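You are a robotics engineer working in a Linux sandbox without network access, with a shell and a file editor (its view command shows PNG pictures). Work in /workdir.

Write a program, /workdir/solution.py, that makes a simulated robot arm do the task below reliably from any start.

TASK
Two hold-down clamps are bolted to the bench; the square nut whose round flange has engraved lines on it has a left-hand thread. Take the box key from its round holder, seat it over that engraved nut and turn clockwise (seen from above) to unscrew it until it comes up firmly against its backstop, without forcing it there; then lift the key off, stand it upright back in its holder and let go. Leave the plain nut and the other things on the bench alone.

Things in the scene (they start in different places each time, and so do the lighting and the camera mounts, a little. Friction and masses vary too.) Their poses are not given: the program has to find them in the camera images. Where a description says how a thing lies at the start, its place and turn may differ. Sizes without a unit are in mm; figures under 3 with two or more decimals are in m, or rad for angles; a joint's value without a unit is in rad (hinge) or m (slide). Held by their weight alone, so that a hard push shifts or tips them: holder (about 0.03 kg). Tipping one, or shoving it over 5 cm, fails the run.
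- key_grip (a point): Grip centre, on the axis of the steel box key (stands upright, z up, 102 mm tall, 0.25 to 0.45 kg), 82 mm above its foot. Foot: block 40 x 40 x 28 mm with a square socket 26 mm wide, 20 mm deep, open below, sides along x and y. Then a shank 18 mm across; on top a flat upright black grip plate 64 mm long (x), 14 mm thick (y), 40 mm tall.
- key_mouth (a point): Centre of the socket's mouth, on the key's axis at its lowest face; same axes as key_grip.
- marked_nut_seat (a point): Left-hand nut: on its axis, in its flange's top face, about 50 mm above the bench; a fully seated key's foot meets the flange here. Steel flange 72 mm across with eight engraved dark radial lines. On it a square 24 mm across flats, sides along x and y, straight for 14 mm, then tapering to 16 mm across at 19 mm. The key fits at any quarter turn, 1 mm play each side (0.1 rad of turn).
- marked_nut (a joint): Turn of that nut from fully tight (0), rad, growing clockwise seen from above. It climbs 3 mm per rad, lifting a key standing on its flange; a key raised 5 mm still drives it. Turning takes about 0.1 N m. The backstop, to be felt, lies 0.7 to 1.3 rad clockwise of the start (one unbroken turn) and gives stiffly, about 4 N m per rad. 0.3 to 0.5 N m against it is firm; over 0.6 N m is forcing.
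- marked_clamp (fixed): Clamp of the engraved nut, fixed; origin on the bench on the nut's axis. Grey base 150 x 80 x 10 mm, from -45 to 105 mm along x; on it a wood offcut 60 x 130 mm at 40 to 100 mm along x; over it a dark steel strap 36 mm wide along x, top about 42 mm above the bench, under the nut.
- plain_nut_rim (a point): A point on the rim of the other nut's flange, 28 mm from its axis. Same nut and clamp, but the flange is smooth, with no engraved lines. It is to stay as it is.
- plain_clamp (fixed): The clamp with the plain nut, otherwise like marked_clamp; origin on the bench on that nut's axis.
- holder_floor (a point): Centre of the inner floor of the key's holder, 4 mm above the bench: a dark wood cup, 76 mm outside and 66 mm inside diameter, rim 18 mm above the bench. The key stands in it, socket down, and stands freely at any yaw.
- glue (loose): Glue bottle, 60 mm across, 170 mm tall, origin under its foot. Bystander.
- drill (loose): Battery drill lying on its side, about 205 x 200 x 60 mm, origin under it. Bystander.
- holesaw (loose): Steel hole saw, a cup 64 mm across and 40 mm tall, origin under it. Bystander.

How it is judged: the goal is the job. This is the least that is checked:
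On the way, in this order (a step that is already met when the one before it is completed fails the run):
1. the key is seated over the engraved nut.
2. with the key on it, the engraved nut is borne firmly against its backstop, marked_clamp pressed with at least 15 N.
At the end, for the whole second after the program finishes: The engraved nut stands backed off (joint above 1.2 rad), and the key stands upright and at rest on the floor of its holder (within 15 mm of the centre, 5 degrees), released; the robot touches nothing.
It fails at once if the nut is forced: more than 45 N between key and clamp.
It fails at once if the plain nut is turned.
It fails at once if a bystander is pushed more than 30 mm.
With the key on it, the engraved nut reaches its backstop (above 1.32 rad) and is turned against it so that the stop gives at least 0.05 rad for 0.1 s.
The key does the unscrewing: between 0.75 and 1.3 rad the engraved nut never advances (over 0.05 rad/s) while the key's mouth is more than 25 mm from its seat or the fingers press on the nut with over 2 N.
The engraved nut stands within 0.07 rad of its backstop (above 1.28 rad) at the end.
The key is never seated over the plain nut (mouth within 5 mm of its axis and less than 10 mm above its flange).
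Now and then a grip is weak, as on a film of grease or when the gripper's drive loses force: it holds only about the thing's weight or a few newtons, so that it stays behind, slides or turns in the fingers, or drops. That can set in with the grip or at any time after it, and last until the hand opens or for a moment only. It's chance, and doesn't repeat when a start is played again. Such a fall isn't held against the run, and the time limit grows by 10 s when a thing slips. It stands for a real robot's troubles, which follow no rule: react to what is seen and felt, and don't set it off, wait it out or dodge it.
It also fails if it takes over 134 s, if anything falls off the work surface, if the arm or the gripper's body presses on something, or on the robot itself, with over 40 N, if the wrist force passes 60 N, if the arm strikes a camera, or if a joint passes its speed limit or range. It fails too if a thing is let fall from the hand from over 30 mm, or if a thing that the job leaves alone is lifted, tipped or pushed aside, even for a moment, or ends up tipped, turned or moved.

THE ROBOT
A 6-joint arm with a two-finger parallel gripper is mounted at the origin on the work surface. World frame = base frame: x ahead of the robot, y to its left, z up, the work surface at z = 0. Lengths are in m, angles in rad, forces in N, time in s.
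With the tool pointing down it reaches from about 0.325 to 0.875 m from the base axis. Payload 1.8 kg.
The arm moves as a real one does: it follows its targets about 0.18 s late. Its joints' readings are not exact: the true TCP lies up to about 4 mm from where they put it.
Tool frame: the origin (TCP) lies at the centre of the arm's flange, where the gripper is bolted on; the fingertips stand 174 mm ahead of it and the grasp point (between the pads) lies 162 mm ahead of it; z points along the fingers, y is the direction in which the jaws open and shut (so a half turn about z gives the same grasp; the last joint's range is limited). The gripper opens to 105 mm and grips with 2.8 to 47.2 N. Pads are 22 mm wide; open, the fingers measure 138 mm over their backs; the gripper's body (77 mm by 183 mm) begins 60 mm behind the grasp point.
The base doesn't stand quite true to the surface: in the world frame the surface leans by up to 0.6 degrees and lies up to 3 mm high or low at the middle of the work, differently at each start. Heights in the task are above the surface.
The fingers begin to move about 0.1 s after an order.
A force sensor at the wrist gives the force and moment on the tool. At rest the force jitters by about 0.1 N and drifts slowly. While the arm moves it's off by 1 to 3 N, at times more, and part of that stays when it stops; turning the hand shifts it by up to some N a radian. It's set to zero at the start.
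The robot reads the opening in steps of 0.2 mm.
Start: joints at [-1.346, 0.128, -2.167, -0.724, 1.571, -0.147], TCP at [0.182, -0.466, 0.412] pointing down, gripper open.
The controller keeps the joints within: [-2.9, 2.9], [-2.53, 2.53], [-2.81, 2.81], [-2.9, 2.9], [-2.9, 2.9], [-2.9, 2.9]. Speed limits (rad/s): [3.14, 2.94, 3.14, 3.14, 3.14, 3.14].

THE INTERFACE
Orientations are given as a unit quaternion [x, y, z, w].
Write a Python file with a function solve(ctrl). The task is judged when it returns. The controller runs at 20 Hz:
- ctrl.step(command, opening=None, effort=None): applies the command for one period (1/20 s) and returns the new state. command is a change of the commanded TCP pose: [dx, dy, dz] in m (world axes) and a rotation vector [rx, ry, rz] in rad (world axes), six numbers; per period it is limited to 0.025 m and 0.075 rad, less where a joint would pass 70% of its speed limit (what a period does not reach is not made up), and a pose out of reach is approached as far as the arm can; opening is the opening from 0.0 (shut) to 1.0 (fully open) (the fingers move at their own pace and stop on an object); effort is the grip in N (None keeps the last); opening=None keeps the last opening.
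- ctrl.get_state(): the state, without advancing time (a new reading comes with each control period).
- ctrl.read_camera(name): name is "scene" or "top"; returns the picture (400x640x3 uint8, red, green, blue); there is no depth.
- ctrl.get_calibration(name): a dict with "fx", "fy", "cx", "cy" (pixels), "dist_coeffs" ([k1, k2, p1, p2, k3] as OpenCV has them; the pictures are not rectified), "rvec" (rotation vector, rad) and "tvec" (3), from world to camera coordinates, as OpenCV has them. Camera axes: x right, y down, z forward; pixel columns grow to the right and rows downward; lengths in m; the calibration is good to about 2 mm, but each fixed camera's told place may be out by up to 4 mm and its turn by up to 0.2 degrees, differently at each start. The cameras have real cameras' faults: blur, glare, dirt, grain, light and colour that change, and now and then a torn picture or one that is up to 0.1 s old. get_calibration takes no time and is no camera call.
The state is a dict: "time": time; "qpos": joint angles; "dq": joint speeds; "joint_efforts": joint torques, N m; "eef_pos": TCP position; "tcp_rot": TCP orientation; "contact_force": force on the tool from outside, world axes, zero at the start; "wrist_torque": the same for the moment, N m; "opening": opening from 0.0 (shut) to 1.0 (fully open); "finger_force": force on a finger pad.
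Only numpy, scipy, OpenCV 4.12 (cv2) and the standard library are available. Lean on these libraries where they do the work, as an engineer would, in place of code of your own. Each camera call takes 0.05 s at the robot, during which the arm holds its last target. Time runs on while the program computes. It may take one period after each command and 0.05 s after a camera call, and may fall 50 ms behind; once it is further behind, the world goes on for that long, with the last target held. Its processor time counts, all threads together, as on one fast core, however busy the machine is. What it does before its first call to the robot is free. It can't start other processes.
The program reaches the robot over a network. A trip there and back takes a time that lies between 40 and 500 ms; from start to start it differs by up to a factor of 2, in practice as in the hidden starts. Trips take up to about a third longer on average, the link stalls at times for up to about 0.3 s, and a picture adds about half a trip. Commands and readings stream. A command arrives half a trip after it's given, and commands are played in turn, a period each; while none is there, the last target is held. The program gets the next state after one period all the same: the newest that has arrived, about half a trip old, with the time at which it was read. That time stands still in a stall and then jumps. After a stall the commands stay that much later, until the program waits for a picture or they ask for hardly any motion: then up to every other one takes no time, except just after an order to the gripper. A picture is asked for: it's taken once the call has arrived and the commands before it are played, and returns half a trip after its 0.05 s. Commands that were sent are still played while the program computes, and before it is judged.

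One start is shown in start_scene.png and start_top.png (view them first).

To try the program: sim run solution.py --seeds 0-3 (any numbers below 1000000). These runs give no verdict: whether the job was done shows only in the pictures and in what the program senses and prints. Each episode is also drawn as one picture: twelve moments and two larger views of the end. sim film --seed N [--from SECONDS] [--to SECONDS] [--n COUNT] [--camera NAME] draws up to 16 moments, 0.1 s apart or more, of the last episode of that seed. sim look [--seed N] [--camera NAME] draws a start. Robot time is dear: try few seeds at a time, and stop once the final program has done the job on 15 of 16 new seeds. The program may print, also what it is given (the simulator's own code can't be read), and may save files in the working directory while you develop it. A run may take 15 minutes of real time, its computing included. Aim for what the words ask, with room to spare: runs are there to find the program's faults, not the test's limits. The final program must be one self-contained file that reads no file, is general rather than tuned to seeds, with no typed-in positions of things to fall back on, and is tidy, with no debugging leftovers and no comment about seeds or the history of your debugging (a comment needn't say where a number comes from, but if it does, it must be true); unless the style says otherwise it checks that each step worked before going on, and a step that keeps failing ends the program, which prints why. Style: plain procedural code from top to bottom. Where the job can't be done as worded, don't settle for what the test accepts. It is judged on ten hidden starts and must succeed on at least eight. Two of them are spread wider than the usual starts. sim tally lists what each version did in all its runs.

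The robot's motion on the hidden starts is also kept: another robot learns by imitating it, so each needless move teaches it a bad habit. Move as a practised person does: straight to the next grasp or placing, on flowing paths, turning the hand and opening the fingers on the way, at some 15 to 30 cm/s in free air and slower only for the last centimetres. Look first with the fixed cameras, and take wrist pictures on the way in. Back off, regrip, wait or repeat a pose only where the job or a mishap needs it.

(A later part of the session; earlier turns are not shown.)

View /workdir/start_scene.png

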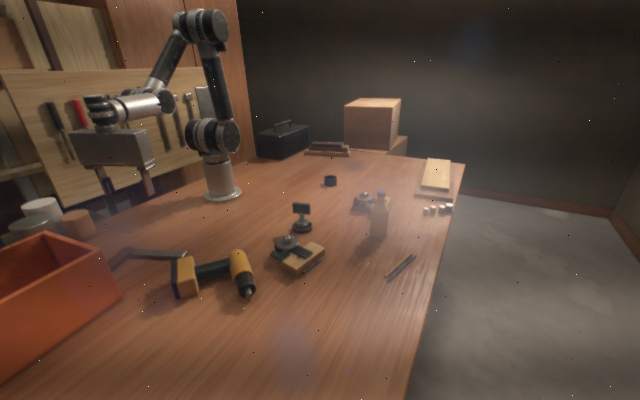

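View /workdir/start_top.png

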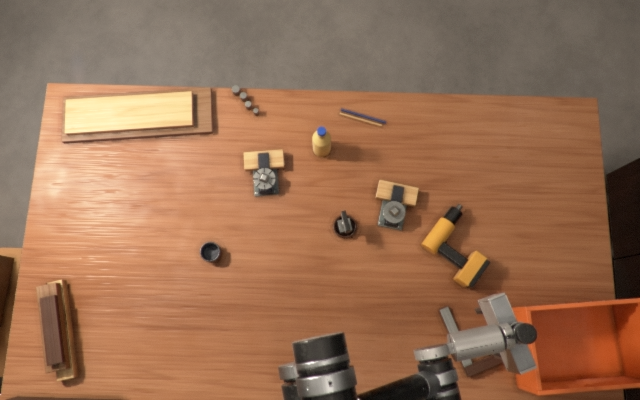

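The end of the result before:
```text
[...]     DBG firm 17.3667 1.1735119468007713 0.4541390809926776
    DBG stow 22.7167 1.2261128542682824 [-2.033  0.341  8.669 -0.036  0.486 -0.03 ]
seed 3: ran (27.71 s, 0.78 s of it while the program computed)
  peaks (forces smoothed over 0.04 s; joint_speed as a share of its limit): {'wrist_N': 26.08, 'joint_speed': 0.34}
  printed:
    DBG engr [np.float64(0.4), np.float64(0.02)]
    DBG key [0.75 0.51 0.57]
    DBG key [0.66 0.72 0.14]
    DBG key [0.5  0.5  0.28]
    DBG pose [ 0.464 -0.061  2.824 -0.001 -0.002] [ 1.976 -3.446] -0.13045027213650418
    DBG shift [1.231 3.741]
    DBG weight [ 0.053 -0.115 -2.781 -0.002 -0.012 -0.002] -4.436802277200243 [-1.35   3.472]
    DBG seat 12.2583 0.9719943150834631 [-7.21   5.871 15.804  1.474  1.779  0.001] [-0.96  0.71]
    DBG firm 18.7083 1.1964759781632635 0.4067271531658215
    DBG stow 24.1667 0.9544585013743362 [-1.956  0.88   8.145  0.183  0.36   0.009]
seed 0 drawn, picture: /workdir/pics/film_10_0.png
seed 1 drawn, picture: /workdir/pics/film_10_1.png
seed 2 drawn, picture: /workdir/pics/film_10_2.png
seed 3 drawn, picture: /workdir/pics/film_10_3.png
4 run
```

```bash
cd /workdir; python3 show.py 1 10.5 34 3; echo; python3 show.py 2 10.8 19.5 3
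```

View /workdir/pics/film_10_1.png

```text
10.52 c 518.5 -319.4 68.4 0.110 p 519.4 -319.9 74.5 0.110 F 0.5 0.9 -2.6 T 0.010 0.008 0.026 o 0.0 13.9 f 40.0
10.67 c 518.5 -319.4 66.6 0.110 p 519.4 -320.2 74.3 0.110 F 0.3 1.2 -2.4 T 0.021 0.010 0.019 o 0.0 13.9 f 40.0
10.78 c 518.5 -319.4 65.3 0.110 p 519.4 -320.3 74.3 0.110 F 0.4 1.1 -2.7 T 0.017 -0.000 0.019 o 0.0 13.9 f 40.0
10.92 c 518.5 -319.4 64.2 0.110 p 518.8 -319.8 72.6 0.110 F 0.4 1.2 -2.6 T 0.023 0.022 0.019 o 0.0 13.9 f 40.0
11.07 c 518.5 -319.4 62.9 0.110 p 518.7 -319.7 71.0 0.110 F 0.3 1.1 -2.4 T 0.015 0.007 0.017 o 0.0 13.9 f 40.0
11.22 c 518.5 -319.4 61.5 0.110 p 518.6 -319.7 69.0 0.110 F 0.3 1.0 -2.6 T 0.019 0.008 0.013 o 0.0 13.9 f 40.0
11.41 c 518.5 -319.4 59.8 0.110 p 518.5 -319.6 66.9 0.110 F 0.5 1.0 -2.9 T 0.018 0.008 0.015 o 0.0 13.9 f 40.0
11.57 c 518.5 -319.4 58.1 0.110 p 518.6 -319.8 66.0 0.110 F 0.4 0.2 -1.9 T -0.186 -0.010 0.006 o 0.0 13.9 f 40.0
11.72 c 518.5 -319.5 56.8 0.110 p 518.6 -319.9 65.3 0.110 F 0.5 -1.0 -0.6 T -0.449 -0.031 0.008 o 0.0 13.9 f 40.0
11.83 c 518.5 -319.6 55.8 0.110 p 518.6 -320.0 64.8 0.110 F 0.1 -1.5 1.1 T -0.645 0.052 0.012 o 0.0 13.9 f 40.0
11.99 c 518.5 -319.7 55.0 0.110 p 518.5 -320.2 63.4 0.110 F -1.4 -5.3 -1.8 T -1.480 0.453 -0.008 o 0.0 13.9 f 40.1
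12.16 c 518.4 -320.1 53.9 0.110 p 518.4 -320.4 61.0 0.109 F 0.7 -5.5 -1.2 T -1.712 -0.047 -0.013 o 0.0 13.9 f 40.1
12.31 c 518.4 -320.6 52.7 0.110 p 518.4 -320.4 59.7 0.109 F 0.4 -5.5 -1.0 T -1.710 -0.010 -0.008 o 0.0 13.9 f 40.1
12.42 c 518.4 -321.1 51.7 0.110 p 518.4 -320.4 58.8 0.109 F 0.2 -5.8 -0.7 T -1.714 -0.000 -0.005 o 0.0 13.9 f 40.1
12.57 c 518.4 -321.6 50.8 0.110 p 518.4 -320.5 57.6 0.109 F 0.3 -5.3 -0.7 T -1.684 -0.011 -0.006 o 0.0 13.9 f 40.1
12.72 c 518.4 -322.1 50.0 0.110 p 518.4 -320.6 56.6 0.109 F 0.3 -5.2 -1.0 T -1.595 -0.043 -0.007 o 0.0 13.9 f 40.1
12.89 c 518.4 -322.6 49.2 0.110 p 518.3 -320.8 55.5 0.109 F 1.0 -4.3 -1.4 T -1.390 -0.128 -0.005 o 0.0 13.9 f 40.1
13.03 c 518.5 -323.0 48.5 0.110 p 518.3 -321.0 54.3 0.110 F 0.8 -3.5 -1.4 T -1.188 -0.161 -0.005 o 0.0 13.9 f 40.1
13.18 c 518.5 -323.3 47.7 0.110 p 518.3 -321.2 52.9 0.110 F 0.8 -3.0 -1.6 T -1.071 -0.148 -0.010 o 0.0 13.9 f 40.0
13.36 c 518.6 -323.6 47.0 0.110 p 518.3 -321.5 51.5 0.110 F 0.9 -2.1 -1.8 T -0.803 -0.127 -0.001 o 0.0 13.9 f 40.0
13.48 c 518.6 -323.9 46.2 0.110 p 518.3 -321.8 50.6 0.111 F 0.6 -1.8 -1.9 T -0.705 -0.072 0.006 o 0.0 13.9 f 40.0
13.67 c 518.6 -324.0 45.5 0.110 p 518.3 -322.1 50.1 0.111 F -0.6 1.6 4.6 T 0.092 0.304 0.015 o 0.0 13.9 f 40.0
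13.81 c 518.6 -324.0 46.0 0.107 p 518.3 -322.3 49.4 0.111 F 0.8 1.1 2.1 T -0.020 -0.055 0.010 o 0.0 13.9 f 24.3
13.95 c 518.6 -323.9 49.0 0.073 p 518.1 -322.7 48.0 0.111 F 0.3 1.8 2.3 T 0.122 -0.022 0.017 o 0.0 13.9 f 23.8
14.07 c 518.6 -323.6 51.0 0.005 p 518.1 -322.9 47.2 0.111 F 0.3 2.1 2.5 T 0.216 -0.008 0.022 o 0.0 13.9 f 23.8
14.22 c 518.6 -323.2 51.3 -0.093 p 518.0 -323.2 46.4 0.110 F 0.4 1.9 2.2 T 0.172 -0.010 0.030 o 0.0 13.9 f 23.8
14.41 c 518.7 -322.8 51.6 -0.198 p 518.0 -323.6 46.0 0.110 F -1.5 3.0 7.7 T 0.411 0.395 0.025 o 0.0 13.9 f 40.0
14.47 c 518.7 -322.3 51.9 -0.303 p 518.0 -323.6 46.0 0.110 F -2.2 3.5 9.3 T 0.559 0.608 0.025 o 0.0 13.9 f 40.0
14.62 c 518.7 -321.8 52.2 -0.408 p 518.1 -323.7 46.0 0.101 F -2.6 2.6 4.2 T 0.299 0.748 0.058 o 0.0 13.9 f 40.0
14.83 c 518.6 -321.4 52.5 -0.501 p 518.3 -323.9 46.1 0.035 F -2.3 3.0 2.1 T 0.426 0.642 0.134 o 0.0 13.9 f 40.0
14.98 c 518.6 -321.0 52.7 -0.557 p 518.1 -323.7 46.3 -0.049 F -2.0 6.1 1.0 T 1.296 0.585 0.162 o 0.0 13.7 f 40.0
15.12 c 518.4 -320.6 52.8 -0.571 p 518.1 -323.6 46.5 -0.143 F -1.5 9.3 1.3 T 2.120 0.379 0.177 o 0.0 13.7 f 40.1
15.28 c 518.3 -320.0 52.8 -0.571 p 518.1 -323.5 46.9 -0.247 F -1.2 12.3 0.8 T 2.697 0.284 0.189 o 0.0 13.9 f 40.2
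15.42 c 518.3 -319.4 52.8 -0.571 p 518.1 -323.4 47.2 -0.347 F 0.4 12.9 0.6 T 3.022 0.039 0.192 o 0.0 13.9 f 40.3
15.61 c 518.3 -318.8 52.8 -0.571 p 518.1 -323.4 47.9 -0.461 F 2.3 12.3 -1.6 T 2.898 -0.516 0.171 o 0.0 13.9 f 40.3
15.72 c 518.4 -318.2 52.8 -0.578 p 518.1 -323.3 48.1 -0.513 F 3.2 12.3 -2.9 T 2.904 -0.700 0.152 o 0.0 13.9 f 40.3
15.88 c 518.6 -317.5 52.9 -0.600 p 518.1 -323.3 48.3 -0.555 F 3.2 12.8 -4.3 T 3.059 -0.744 0.137 o 0.0 13.9 f 40.3
16.07 c 518.8 -316.9 53.0 -0.623 p 518.1 -323.3 48.6 -0.570 F 3.0 13.2 -5.5 T 3.151 -0.719 0.138 o 0.0 13.9 f 40.3
16.19 c 519.0 -316.2 53.0 -0.645 p 518.1 -323.3 48.8 -0.572 F 3.0 13.4 -5.4 T 3.217 -0.632 0.131 o 0.0 13.9 f 40.3
16.35 c 519.2 -315.6 53.1 -0.661 p 518.1 -323.2 49.1 -0.574 F 2.4 13.8 -5.6 T 3.294 -0.529 0.143 o 0.0 13.9 f 40.3
16.50 c 519.3 -315.0 53.1 -0.667 p 518.0 -323.2 49.3 -0.580 F 2.6 13.9 -5.5 T 3.364 -0.502 0.146 o 0.0 13.9 f 40.3
16.65 c 519.4 -314.3 53.1 -0.677 p 517.8 -323.0 49.4 -0.598 F 4.4 13.2 -5.2 T 3.110 -0.988 0.143 o 0.0 13.9 f 40.4
16.77 c 519.6 -313.7 53.2 -0.692 p 517.8 -322.8 49.5 -0.615 F 4.4 12.4 -5.1 T 2.977 -1.000 0.139 o 0.0 13.9 f 40.3
16.92 c 519.9 -313.1 53.2 -0.709 p 518.1 -322.2 49.7 -0.637 F 3.0 9.9 -4.7 T 2.352 -0.594 0.134 o 0.0 13.7 f 40.2
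17.06 c 520.1 -312.5 53.3 -0.729 p 518.2 -321.8 49.9 -0.656 F 2.2 8.5 -4.4 T 2.039 -0.486 0.122 o 0.0 13.7 f 40.1
17.18 c 520.3 -311.9 53.3 -0.748 p 518.2 -321.6 50.0 -0.666 F 2.1 7.6 -4.4 T 1.744 -0.400 0.118 o 0.0 13.7 f 40.1
17.32 c 520.4 -311.3 53.4 -0.761 p 518.3 -321.2 50.2 -0.675 F 1.5 6.0 -4.2 T 1.417 -0.302 0.109 o 0.0 13.7 f 40.1
17.52 c 520.5 -310.9 53.4 -0.778 p 518.4 -320.7 50.3 -0.691 F 1.7 4.9 -3.8 T 1.197 -0.274 0.106 o 0.0 13.7 f 40.0
17.72 c 520.7 -310.7 53.5 -0.797 p 519.0 -317.2 52.8 -0.710 F 0.2 0.3 -2.9 T -0.132 0.115 0.020 o 0.0 13.9 f 40.0
17.86 c 520.7 -310.7 53.5 -0.819 p 519.3 -315.4 54.2 -0.727 F -1.2 -5.8 -3.9 T -1.567 0.485 0.064 o 0.0 13.9 f 40.1
17.99 c 520.6 -311.1 53.6 -0.835 p 519.5 -314.7 54.5 -0.743 F -2.1 -7.0 -4.0 T -1.818 0.591 0.058 o 0.0 13.9 f 40.1
18.01 c 520.5 -311.6 53.6 -0.848 p 519.5 -314.6 54.5 -0.745 F -2.2 -7.0 -3.9 T -1.840 0.596 0.058 o 0.0 13.9 f 40.1
18.16 c 520.3 -312.2 53.7 -0.858 p 519.6 -314.2 54.5 -0.760 F -2.2 -7.7 -3.5 T -1.950 0.634 0.069 o 0.0 13.9 f 40.1
18.41 c 520.2 -312.7 53.7 -0.877 p 519.8 -313.7 54.7 -0.788 F -2.1 -8.3 -3.4 T -2.065 0.654 0.061 o 0.0 13.9 f 40.1
18.56 c 520.1 -313.2 53.8 -0.896 p 519.9 -313.6 54.8 -0.809 F -2.2 -8.2 -3.7 T -2.056 0.582 0.054 o 0.0 13.9 f 40.1
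18.76 c 520.0 -313.7 53.8 -0.917 p 519.9 -313.6 54.8 -0.833 F -1.2 -7.6 -3.1 T -1.912 0.392 0.065 o 0.0 13.9 f 40.1
18.87 c 519.9 -314.3 53.9 -0.936 p 519.9 -313.6 54.8 -0.843 F -0.8 -7.3 -2.6 T -1.848 0.316 0.072 o 0.0 13.9 f 40.1
19.02 c 519.9 -314.8 53.9 -0.948 p 519.9 -313.6 54.9 -0.851 F -0.7 -7.1 -2.5 T -1.779 0.256 0.072 o 0.0 13.9 f 40.1
19.18 c 519.9 -315.3 54.0 -0.959 p 519.9 -313.5 54.9 -0.863 F -0.6 -6.8 -1.9 T -1.704 0.164 0.082 o 0.0 13.9 f 40.1
19.37 c 519.9 -315.7 54.0 -0.971 p 519.9 -313.5 54.9 -0.885 F 0.4 -6.2 -1.3 T -1.550 0.004 0.091 o 0.0 13.9 f 40.0
19.46 c 519.9 -316.1 54.1 -0.987 p 519.9 -313.5 54.9 -0.897 F 1.0 -5.9 -1.2 T -1.504 -0.110 0.099 o 0.0 13.9 f 40.0
19.58 c 520.0 -316.5 54.1 -1.000 p 519.9 -313.5 54.9 -0.913 F 1.4 -5.7 -1.3 T -1.446 -0.271 0.100 o 0.0 13.9 f 40.0
19.80 c 520.2 -316.9 54.1 -1.017 p 520.0 -313.5 54.9 -0.937 F 2.3 -5.6 -1.4 T -1.382 -0.499 0.099 o 0.0 13.9 f 40.0
19.92 c 520.4 -317.3 54.2 -1.034 p 520.0 -313.5 54.9 -0.946 F 2.5 -5.4 -1.4 T -1.363 -0.580 0.106 o 0.0 13.9 f 40.0
20.07 c 520.6 -317.7 54.2 -1.046 p 520.0 -313.5 54.9 -0.956 F 2.5 -5.4 -1.6 T -1.356 -0.684 0.109 o 0.0 13.9 f 40.0
20.22 c 520.8 -318.0 54.3 -1.057 p 520.0 -313.5 55.0 -0.969 F 3.2 -4.9 -1.7 T -1.327 -0.809 0.109 o 0.0 13.9 f 40.0
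20.38 c 521.1 -318.4 54.3 -1.070 p 520.0 -313.5 55.0 -0.984 F 4.2 -5.2 -1.9 T -1.336 -0.940 0.113 o 0.0 13.9 f 40.0
20.55 c 521.5 -318.8 54.3 -1.083 p 520.0 -313.5 55.0 -1.000 F 4.5 -5.3 -2.2 T -1.336 -1.078 0.114 o 0.0 13.9 f 40.0
20.70 c 521.8 -319.1 54.4 -1.098 p 520.0 -313.5 55.0 -1.017 F 4.7 -5.2 -3.1 T -1.310 -1.097 0.117 o 0.0 13.9 f 40.0
20.86 c 522.2 -319.5 54.4 -1.116 p 520.3 -313.7 55.3 -1.032 F 1.9 -4.7 -3.7 T -1.110 -0.468 0.083 o 0.0 13.9 f 40.0
20.99 c 522.3 -319.7 54.5 -1.134 p 520.7 -314.1 55.6 -1.043 F 0.2 -3.6 -3.8 T -0.908 0.019 0.068 o 0.0 13.9 f 40.0
21.13 c 522.3 -320.0 54.5 -1.150 p 521.4 -314.7 55.9 -1.054 F -3.5 -2.4 -3.7 T -0.700 0.923 0.031 o 0.0 13.9 f 40.0
21.28 c 522.1 -320.1 54.6 -1.166 p 521.2 -316.3 56.2 -1.070 F -4.5 2.1 -4.1 T 0.503 1.196 0.059 o 0.0 13.9 f 40.0
21.45 c 521.8 -319.8 54.6 -1.178 p 521.5 -317.1 55.7 -1.085 F -6.4 5.2 -0.0 T 1.314 1.657 0.106 o 0.0 13.9 f 40.0
21.62 c 521.4 -319.5 54.7 -1.188 p 521.8 -317.4 55.5 -1.103 F -7.4 6.1 0.6 T 1.546 1.866 0.147 o 0.0 13.9 f 40.0
21.76 c 520.9 -319.1 54.7 -1.197 p 522.1 -317.5 55.5 -1.119 F -7.3 6.5 0.6 T 1.618 1.882 0.190 o 0.0 13.9 f 40.0
21.84 c 520.5 -318.7 54.7 -1.204 p 522.2 -317.6 55.5 -1.129 F -7.0 6.1 -0.2 T 1.532 1.783 0.216 o 0.0 13.9 f 40.0
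22.02 c 520.1 -318.3 54.7 -1.210 p 522.3 -317.7 55.5 -1.148 F -7.1 6.6 -0.2 T 1.660 1.769 0.271 o 0.0 13.9 f 40.0
22.17 c 519.7 -317.8 54.8 -1.218 p 522.3 -317.7 55.5 -1.162 F -6.3 6.8 -0.2 T 1.690 1.639 0.315 o 0.0 13.9 f 40.0
22.37 c 519.3 -317.4 54.8 -1.225 p 522.3 -317.7 55.5 -1.177 F -6.4 6.4 -0.4 T 1.579 1.596 0.354 o 0.0 13.9 f 40.1
22.51 c 518.9 -317.0 54.8 -1.230 p 522.3 -317.7 55.5 -1.187 F -6.0 6.2 -0.6 T 1.588 1.517 0.386 o 0.0 13.9 f 40.1
22.67 c 518.5 -316.5 54.8 -1.235 p 522.3 -317.7 55.5 -1.195 F -5.7 6.3 -0.7 T 1.598 1.452 0.412 o 0.0 13.9 f 40.1
22.82 c 518.3 -316.4 54.8 -1.223 p 522.3 -317.7 55.5 -1.202 F -5.4 6.3 -0.7 T 1.607 1.378 0.428 o 0.0 13.9 f 40.1
22.97 c 518.0 -316.5 54.8 -1.143 p 522.3 -317.7 55.5 -1.209 F -5.2 6.6 -0.9 T 1.600 1.318 0.455 o 0.0 13.9 f 40.1
23.12 c 517.9 -316.6 54.8 -1.106 p 522.3 -317.7 55.5 -1.216 F -5.0 6.5 -1.1 T 1.598 1.269 0.473 o 0.0 13.9 f 40.1
23.25 c 517.9 -316.6 57.5 -1.106 p 522.2 -317.6 55.4 -1.222 F -3.9 5.1 3.4 T 1.283 0.979 0.491 o 0.0 13.9 f 40.1
23.40 c 517.9 -316.6 73.2 -1.106 p 522.1 -317.5 55.3 -1.227 F -2.8 4.6 4.8 T 1.168 0.744 0.506 o 0.0 13.9 f 40.1
23.52 c 517.9 -314.9 88.8 -1.102 p 521.9 -317.3 55.3 -1.229 F -2.3 4.5 5.8 T 1.115 0.629 0.513 o 0.0 13.9 f 40.1
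23.69 c 518.4 -300.7 92.0 -1.071 p 521.8 -317.2 55.2 -1.192 F -2.7 4.1 5.8 T 0.999 0.762 0.381 o 0.0 13.9 f 40.0
23.84 c 519.5 -268.1 92.0 -1.000 p 521.5 -317.1 54.8 -1.136 F -2.0 1.2 2.6 T 0.354 0.549 0.231 o 0.0 13.9 f 40.0
24.02 c 521.1 -221.0 92.0 -0.898 p 520.0 -316.9 57.1 -1.111 F 3.9 2.5 -6.8 T 0.524 -0.952 0.186 o 0.0 13.7 f 40.0
24.17 c 522.8 -169.2 92.0 -0.785 p 517.9 -316.1 68.6 -1.108 F -0.5 0.3 -2.5 T 0.011 0.064 0.004 o 0.0 13.9 f 40.0
24.30 c 524.3 -124.1 92.0 -0.686 p 516.1 -315.0 82.5 -1.106 F 0.5 -0.3 -2.1 T 0.009 0.032 0.004 o 0.0 13.9 f 40.0
24.45 c 525.3 -94.6 84.8 -0.622 p 516.2 -311.9 94.4 -1.093 F 0.5 -1.8 -1.4 T -0.159 -0.021 -0.002 o 0.0 13.9 f 40.0
24.48 c 525.6 -83.2 61.3 -0.597 p 516.9 -309.7 95.5 -1.087 F 1.0 -2.0 -0.9 T -0.198 -0.061 -0.002 o 0.0 13.9 f 40.0
24.61 c 525.7 -82.4 34.8 -0.595 p 518.4 -284.3 92.3 -1.033 F 0.0 -0.1 -3.3 T -0.025 0.043 0.004 o 0.0 13.9 f 40.0
24.90 c 525.7 -82.4 22.5 -0.595 p 522.8 -195.6 92.8 -0.841 F 0.8 0.3 -3.5 T 0.019 -0.007 0.005 o 0.0 13.9 f 40.0
25.03 c 525.7 -82.4 21.9 -0.595 p 524.4 -152.7 93.1 -0.748 F 0.7 0.7 -2.9 T 0.078 0.001 0.009 o 0.0 13.9 f 40.0
25.22 c 525.7 -82.4 21.8 -0.595 p 525.5 -108.0 91.0 -0.650 F 0.6 1.5 -1.9 T 0.127 0.016 0.010 o 0.0 13.9 f 40.0
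25.37 c 525.7 -82.4 21.6 -0.595 p 526.0 -89.8 78.6 -0.611 F 0.5 1.1 -1.4 T 0.107 0.006 0.013 o 0.0 13.9 f 40.0
25.52 c 525.6 -82.4 21.4 -0.595 p 526.4 -84.7 51.4 -0.599 F 0.2 0.8 -3.9 T 0.046 0.002 0.008 o 0.0 13.9 f 40.0
25.64 c 525.6 -82.4 21.2 -0.595 p 526.3 -84.0 33.8 -0.597 F 0.4 0.2 -3.5 T 0.029 0.026 0.015 o 0.0 13.9 f 40.0
25.81 c 525.6 -82.4 20.2 -0.595 p 526.1 -83.4 26.5 -0.596 F 0.2 0.7 -2.7 T 0.022 0.010 0.007 o 0.0 13.9 f 40.0
25.94 c 525.6 -82.4 18.4 -0.595 p 526.0 -83.0 25.4 -0.596 F 0.4 0.5 -2.3 T 0.023 0.001 0.014 o 0.0 13.9 f 40.0
26.08 c 525.6 -82.4 16.7 -0.595 p 525.8 -82.8 24.1 -0.595 F 0.6 0.4 -2.5 T 0.026 0.008 0.005 o 0.0 13.9 f 40.0
26.21 c 525.6 -82.4 15.1 -0.595 p 525.8 -82.6 23.1 -0.595 F 0.6 0.6 -2.7 T 0.024 0.009 0.013 o 0.0 13.9 f 40.0
26.36 c 525.6 -82.4 13.8 -0.595 p 525.7 -82.6 22.4 -0.595 F 0.5 0.5 -2.8 T 0.019 0.012 0.011 o 0.0 13.9 f 40.0
26.44 c 525.6 -82.4 12.8 -0.595 p 525.7 -82.6 22.0 -0.595 F 0.4 0.4 -2.6 T 0.019 0.001 0.014 o 0.0 13.9 f 40.0
26.63 c 525.6 -82.4 11.8 -0.595 p 525.7 -82.6 19.7 -0.595 F 0.3 0.4 -2.5 T 0.017 -0.002 0.004 o 0.0 13.9 f 40.0
26.80 c 525.6 -82.4 10.4 -0.595 p 525.7 -82.6 17.8 -0.595 F 0.1 0.2 -2.4 T 0.019 0.004 0.011 o 0.0 13.9 f 40.0
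26.97 c 525.6 -82.4 9.1 -0.595 p 525.7 -82.6 16.9 -0.595 F 0.2 0.4 -2.5 T 0.024 0.007 0.007 o 0.0 13.9 f 40.0
27.05 c 525.6 -82.4 8.0 -0.595 p 525.7 -82.6 16.2 -0.595 F 0.3 0.6 -2.2 T 0.019 0.006 0.012 o 0.0 13.9 f 40.0
27.20 c 525.6 -82.4 7.1 -0.595 p 525.7 -82.6 14.7 -0.595 F 0.4 0.3 -2.5 T 0.024 0.010 0.012 o 0.0 13.9 f 40.0
27.35 c 525.6 -82.4 6.1 -0.595 p 525.7 -82.6 13.7 -0.595 F 0.3 0.3 -2.3 T 0.020 0.005 0.012 o 0.0 13.9 f 40.0
27.60 c 525.6 -82.4 5.2 -0.595 p 525.7 -82.6 12.0 -0.595 F 0.5 0.4 -2.5 T 0.022 0.006 0.006 o 0.0 13.9 f 40.0
27.76 c 525.6 -82.4 4.3 -0.595 p 525.7 -82.6 10.5 -0.595 F 0.2 0.3 -2.4 T 0.025 0.005 0.005 o 0.0 13.9 f 40.0
27.91 c 525.6 -82.4 3.6 -0.595 p 525.7 -82.6 9.3 -0.595 F 0.3 0.5 -2.6 T 0.017 0.001 0.010 o 0.0 13.9 f 40.0
28.05 c 525.6 -82.4 2.8 -0.595 p 525.7 -82.6 8.4 -0.595 F 0.6 0.6 -2.5 T 0.024 0.001 0.012 o 0.0 13.9 f 40.0
28.20 c 525.6 -82.4 2.1 -0.595 p 525.7 -82.6 7.5 -0.595 F 0.5 0.6 -2.6 T 0.019 0.006 0.012 o 0.0 13.9 f 40.0
28.31 c 525.6 -82.4 1.3 -0.595 p 525.7 -82.6 6.8 -0.595 F 0.4 0.5 -2.5 T 0.021 0.007 0.005 o 0.0 13.9 f 40.0
28.47 c 525.6 -82.4 0.6 -0.595 p 525.7 -82.6 5.9 -0.595 F 0.6 0.3 -2.4 T 0.021 -0.001 0.011 o 0.0 13.9 f 40.0
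28.62 c 525.6 -82.4 -0.2 -0.595 p 525.7 -82.6 5.0 -0.595 F 0.4 0.6 -2.5 T 0.042 0.005 0.012 o 0.0 13.9 f 40.0
28.80 c 525.6 -82.4 -0.9 -0.595 p 525.7 -82.6 4.1 -0.595 F 0.3 0.5 -2.5 T 0.021 0.003 0.012 o 0.0 13.9 f 40.0
28.93 c 525.6 -82.4 -1.7 -0.595 p 525.7 -82.6 3.5 -0.595 F 0.3 0.5 -2.5 T 0.022 0.009 0.017 o 0.0 13.9 f 40.0
29.07 c 525.6 -82.4 -2.4 -0.595 p 525.7 -82.6 2.7 -0.595 F 0.4 0.4 -2.4 T 0.020 0.001 0.009 o 0.0 13.9 f 40.0
29.23 c 525.6 -82.4 -3.2 -0.595 p 525.7 -82.6 1.9 -0.595 F 0.5 0.4 -2.6 T 0.026 0.004 0.010 o 0.0 13.9 f 40.0
29.43 c 525.6 -82.4 -3.9 -0.595 p 525.7 -82.6 1.0 -0.595 F 0.3 0.5 -2.4 T 0.020 0.003 0.011 o 0.0 13.9 f 40.0
29.50 c 525.6 -82.4 -4.7 -0.595 p 525.7 -82.6 0.8 -0.595 F -0.3 0.8 0.2 T 0.030 0.105 0.013 o 0.0 13.9 f 40.0
29.65 c 525.6 -82.4 -5.4 -0.595 p 525.8 -82.7 0.7 -0.595 F -1.1 1.1 5.1 T 0.061 0.273 -0.006 o 0.0 13.9 f 40.0
29.87 c 525.5 -82.4 -5.7 -0.595 p 526.0 -82.7 0.6 -0.595 F -2.8 1.5 13.1 T 0.133 0.750 0.001 o 0.0 13.9 f 40.0
29.95 c 525.5 -82.4 -1.5 -0.595 p 526.1 -82.7 0.6 -0.595 F -3.2 1.7 15.4 T 0.190 0.927 0.002 o 0.0 13.9 f 40.0
30.10 c 525.5 -82.4 -0.3 -0.595 p 526.2 -82.8 0.6 -0.595 F -4.7 2.0 20.5 T 0.280 1.257 -0.002 o 46.0 13.9 f 40.0
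30.30 c 525.5 -82.4 -0.3 -0.595 p 526.4 -82.8 0.6 -0.595 F -6.5 2.8 27.6 T 0.433 1.800 -0.001 o 46.0 13.9 f 40.0
30.48 c 525.5 -82.4 -0.3 -0.595 p 526.5 -82.8 0.5 -0.595 F -8.7 3.5 33.9 T 0.548 2.311 0.024 o 46.0 13.9 f 40.0
30.59 c 525.5 -82.4 4.5 -0.595 p 526.5 -82.9 0.5 -0.595 F -8.5 3.1 34.5 T 0.504 2.174 0.034 o 46.0 13.9 f 40.0
30.74 c 525.5 -82.4 26.2 -0.595 p 526.5 -82.9 0.5 -0.595 F -8.4 3.2 34.5 T 0.485 2.149 0.036 o 46.0 13.9 f 40.0
30.92 c 525.5 -82.4 55.9 -0.595 p 526.0 -82.7 -1.1 -0.595 F 1.0 -2.1 2.2 T -0.240 -0.085 0.011 o 46.0 18.9 f 0.9
31.04 c 525.5 -82.4 75.9 -0.595 p 525.7 -82.6 -2.4 -0.595 F 0.2 0.3 -0.2 T 0.020 -0.007 0.005 o 46.0 40.0 f 0.0
31.21 c 525.5 -82.4 79.7 -0.595 p 525.6 -82.6 -0.9 -0.595 F 0.4 0.7 0.1 T 0.011 -0.013 0.009 o 46.0 45.9 f 0.0
31.36 c 525.5 -82.4 79.7 -0.595 p 525.4 -82.5 1.8 -0.595 F 0.4 0.3 0.0 T 0.015 -0.013 0.004 o 46.0 45.9 f 0.0
31.52 c 525.5 -82.4 79.7 -0.595 p 524.2 -82.2 16.7 -0.595 F 0.7 0.9 -0.9 T 0.008 -0.024 0.005 o 46.0 45.9 f 0.0
31.65 c 525.5 -82.4 79.7 -0.595 p 522.5 -81.6 37.3 -0.595 F 0.2 0.3 -0.4 T 0.026 -0.005 0.004 o 46.0 45.9 f 0.0

10.82 c 615.5 179.4 54.6 0.763 p 615.6 179.2 61.7 0.719 F -0.1 0.2 -4.1 T 0.049 0.001 -0.002 o 0.0 13.9 f 39.7
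10.95 c 615.5 179.4 53.3 0.763 p 615.6 179.2 60.3 0.719 F -0.1 0.2 -4.0 T 0.045 -0.010 0.003 o 0.0 13.9 f 39.7
11.12 c 615.5 179.4 52.2 0.763 p 615.6 179.2 58.3 0.719 F -0.2 0.4 -4.0 T 0.033 -0.021 0.001 o 0.0 13.9 f 39.7
11.27 c 615.5 179.4 51.2 0.763 p 615.6 179.2 56.8 0.719 F -0.1 0.3 -4.1 T 0.035 -0.016 0.002 o 0.0 13.9 f 39.7
11.43 c 615.5 179.4 50.3 0.763 p 615.6 179.2 55.4 0.719 F -0.3 0.4 -4.0 T 0.037 -0.015 0.001 o 0.0 13.9 f 39.7
11.57 c 615.5 179.4 49.6 0.763 p 615.6 179.2 54.1 0.719 F -0.1 0.2 -4.2 T 0.039 -0.013 -0.003 o 0.0 13.9 f 39.7
11.72 c 615.5 179.4 48.8 0.763 p 615.5 179.2 53.0 0.719 F -0.1 0.3 -3.9 T 0.032 -0.016 -0.001 o 0.0 13.9 f 39.7
11.87 c 615.5 179.4 48.1 0.763 p 615.6 179.2 52.5 0.719 F -0.9 0.5 -0.8 T 0.116 0.260 0.007 o 0.0 13.9 f 39.7
11.96 c 615.4 179.4 47.3 0.763 p 615.7 179.3 52.5 0.719 F -2.4 0.7 2.3 T 0.159 0.566 0.014 o 0.0 13.9 f 39.7
12.17 c 615.2 179.4 46.6 0.763 p 616.0 179.3 52.3 0.719 F -5.0 1.4 8.8 T 0.270 1.279 0.030 o 0.0 13.9 f 39.8
12.28 c 614.9 179.4 49.6 0.740 p 616.1 179.4 52.3 0.719 F -6.4 1.1 11.8 T 0.307 1.648 0.055 o 0.0 13.9 f 40.0
12.47 c 614.5 179.3 52.6 0.684 p 616.2 179.4 52.2 0.719 F -9.4 1.1 16.6 T 0.302 2.346 0.062 o 0.0 13.9 f 40.1
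12.62 c 614.1 179.1 53.8 0.594 p 616.3 179.4 52.1 0.719 F -10.8 1.2 19.2 T 0.349 2.710 0.069 o 0.0 13.9 f 40.2
12.77 c 613.6 178.9 54.1 0.489 p 616.4 179.4 52.1 0.715 F -10.4 1.4 19.0 T 0.342 2.596 0.085 o 0.0 13.9 f 40.2
12.85 c 613.2 178.6 54.4 0.384 p 616.4 179.4 52.1 0.703 F -10.6 1.4 19.2 T 0.283 2.591 0.129 o 0.0 13.9 f 40.1
13.07 c 612.7 178.3 54.7 0.279 p 615.8 179.3 52.4 0.630 F -6.0 0.3 12.5 T 0.054 1.529 0.174 o 0.0 13.9 f 40.0
13.19 c 612.3 177.9 55.0 0.178 p 615.3 179.2 52.5 0.558 F -4.5 0.9 8.6 T 0.297 1.148 0.141 o 0.0 13.9 f 40.0
13.32 c 612.1 177.8 55.2 0.110 p 614.9 179.2 52.8 0.470 F -2.9 1.6 7.5 T 0.326 0.747 0.155 o 0.0 13.9 f 40.0
13.45 c 611.9 177.7 55.4 0.081 p 614.6 179.1 53.1 0.384 F -1.3 1.0 6.3 T 0.246 0.221 0.148 o 0.0 13.9 f 39.9
13.68 c 611.9 177.7 55.4 0.081 p 614.0 179.0 53.6 0.228 F 3.5 0.4 3.4 T 0.122 -0.814 0.140 o 0.0 13.9 f 39.9
13.82 c 612.1 177.7 55.4 0.079 p 613.8 178.9 53.9 0.141 F 5.4 0.2 2.0 T 0.095 -1.327 0.131 o 0.0 13.9 f 39.9
13.89 c 612.4 177.7 55.4 0.058 p 613.6 178.9 54.0 0.104 F 5.8 0.8 1.5 T 0.194 -1.498 0.122 o 0.0 13.9 f 39.9
14.12 c 612.9 177.6 55.5 0.036 p 613.4 178.8 54.2 0.048 F 7.6 0.6 -0.2 T 0.165 -1.900 0.103 o 0.0 13.9 f 39.9
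14.28 c 613.4 177.6 55.6 0.013 p 613.4 178.8 54.2 0.037 F 7.4 0.5 0.3 T 0.137 -1.868 0.109 o 0.0 13.9 f 39.9
14.42 c 613.9 177.5 55.6 -0.009 p 613.4 178.8 54.2 0.022 F 7.5 0.5 1.4 T 0.097 -1.813 0.113 o 0.0 13.9 f 39.9
14.57 c 614.4 177.4 55.7 -0.032 p 613.4 178.8 54.3 0.002 F 6.8 1.0 2.9 T 0.208 -1.690 0.118 o 0.0 13.9 f 39.9
14.63 c 614.8 177.4 55.8 -0.054 p 613.4 178.8 54.3 -0.008 F 6.6 0.8 3.6 T 0.181 -1.649 0.122 o 0.0 13.9 f 39.9
14.83 c 615.3 177.3 55.8 -0.077 p 613.4 178.8 54.3 -0.032 F 6.1 0.4 4.9 T 0.125 -1.560 0.130 o 0.0 13.9 f 39.9
15.01 c 615.7 177.2 55.9 -0.099 p 613.4 178.8 54.4 -0.055 F 5.8 0.2 6.5 T 0.054 -1.475 0.127 o 0.0 13.9 f 39.9
15.17 c 616.1 177.1 56.0 -0.122 p 613.5 178.8 54.4 -0.078 F 5.3 0.1 7.8 T -0.006 -1.386 0.142 o 0.0 13.9 f 39.9
15.29 c 616.4 177.0 56.0 -0.144 p 613.5 178.8 54.4 -0.096 F 5.1 -0.4 9.9 T -0.053 -1.340 0.149 o 0.0 13.9 f 39.9
15.43 c 616.8 176.9 56.1 -0.167 p 613.9 178.9 54.5 -0.116 F 4.5 0.1 8.2 T 0.013 -1.068 0.149 o 0.0 13.9 f 39.9
15.62 c 617.0 176.8 56.2 -0.189 p 614.1 178.9 54.6 -0.145 F 3.3 -0.5 8.1 T -0.090 -0.822 0.142 o 0.0 13.9 f 39.9
15.75 c 617.2 176.7 56.2 -0.212 p 614.3 178.9 54.7 -0.164 F 2.4 -0.6 7.9 T -0.168 -0.659 0.138 o 0.0 13.9 f 39.9
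15.92 c 617.3 176.5 56.3 -0.234 p 614.5 179.0 54.8 -0.189 F 1.7 -0.6 8.0 T -0.262 -0.453 0.144 o 0.0 13.9 f 39.9
16.07 c 617.4 176.4 56.4 -0.257 p 614.7 179.0 54.8 -0.213 F 0.9 -0.7 8.2 T -0.185 -0.252 0.144 o 0.0 13.9 f 39.9
16.12 c 617.4 176.2 56.5 -0.279 p 614.7 179.0 54.8 -0.220 F 0.8 -0.9 8.1 T -0.210 -0.196 0.148 o 0.0 13.9 f 39.9
16.36 c 617.4 176.1 56.5 -0.302 p 614.9 179.0 54.9 -0.255 F 0.0 -1.4 9.2 T -0.331 0.047 0.149 o 0.0 13.9 f 39.9
16.50 c 617.3 175.9 56.6 -0.324 p 614.9 179.0 55.0 -0.276 F -0.3 -1.9 9.9 T -0.394 0.184 0.149 o 0.0 13.9 f 39.9
16.61 c 617.2 175.7 56.7 -0.347 p 615.0 179.0 55.0 -0.292 F -1.1 -1.7 10.6 T -0.446 0.279 0.146 o 0.0 13.9 f 39.9
16.79 c 617.1 175.5 56.7 -0.369 p 615.0 179.0 55.0 -0.319 F -1.2 -1.8 11.0 T -0.337 0.324 0.225 o 0.0 13.9 f 39.9
16.97 c 617.0 175.3 56.8 -0.385 p 615.0 179.0 55.0 -0.344 F -1.1 -1.9 11.3 T -0.382 0.354 0.306 o 0.0 13.9 f 40.0
17.08 c 616.8 175.1 56.8 -0.400 p 615.0 179.0 55.0 -0.361 F -1.4 -1.4 11.5 T -0.414 0.378 0.351 o 0.0 13.9 f 40.0
17.23 c 616.7 175.0 56.9 -0.411 p 615.0 179.0 55.0 -0.379 F -1.5 -1.7 11.5 T -0.444 0.413 0.404 o 0.0 13.9 f 40.0
17.43 c 616.6 174.9 56.9 -0.409 p 615.0 179.0 55.0 -0.405 F -1.9 -2.1 11.7 T -0.477 0.466 0.480 o 0.0 13.9 f 40.0
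17.57 c 616.7 175.1 56.9 -0.347 p 615.0 179.0 55.0 -0.421 F -1.7 -2.1 11.9 T -0.502 0.497 0.531 o 0.0 13.9 f 40.1
17.72 c 616.7 175.3 56.9 -0.283 p 615.0 179.0 55.0 -0.434 F -1.9 -2.4 12.1 T -0.508 0.529 0.567 o 0.0 13.9 f 40.1
17.86 c 616.7 175.3 57.3 -0.281 p 615.0 179.0 55.0 -0.441 F -2.1 -2.3 12.2 T -0.519 0.537 0.581 o 0.0 13.9 f 40.1
18.02 c 616.7 175.3 69.0 -0.281 p 615.0 179.0 55.0 -0.421 F -2.0 -2.7 12.4 T -0.505 0.502 0.508 o 0.0 13.9 f 40.1
18.17 c 616.4 175.0 86.2 -0.279 p 615.0 179.0 55.0 -0.363 F -1.0 -2.0 11.8 T -0.425 0.374 0.322 o 0.0 13.9 f 40.0
18.31 c 609.6 168.3 92.0 -0.237 p 615.0 179.0 55.0 -0.332 F -0.9 -1.4 11.7 T -0.366 0.303 0.225 o 0.0 13.9 f 39.9
18.48 c 590.1 149.0 92.0 -0.118 p 614.2 178.9 55.7 -0.323 F 9.9 4.4 -9.2 T 1.012 -2.474 0.201 o 0.0 13.9 f 40.1
18.62 c 558.8 118.3 92.0 0.072 p 614.1 178.9 66.5 -0.321 F 7.4 4.4 -7.1 T 1.173 -2.023 0.151 o 0.0 13.9 f 40.1
18.76 c 521.8 82.0 92.0 0.298 p 612.1 178.0 80.5 -0.301 F -0.5 1.3 -5.0 T 0.090 0.062 -0.006 o 0.0 13.9 f 39.8
18.91 c 487.2 47.9 92.0 0.509 p 603.5 167.5 88.6 -0.232 F 1.2 1.0 -4.9 T 0.106 -0.067 -0.004 o 0.0 13.9 f 39.8
18.97 c 462.0 23.1 89.0 0.662 p 596.1 160.1 88.1 -0.186 F 0.8 1.5 -4.9 T 0.109 -0.088 -0.005 o 0.0 13.9 f 39.8
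19.18 c 450.0 11.3 70.2 0.736 p 555.4 118.4 88.6 0.067 F 0.3 0.4 -4.0 T 0.058 -0.068 -0.001 o 0.0 13.9 f 39.8
19.35 c 448.0 9.4 42.5 0.748 p 521.4 83.9 91.0 0.259 F -1.8 -1.1 -4.2 T -0.123 0.143 0.001 o 0.0 13.9 f 39.8
```

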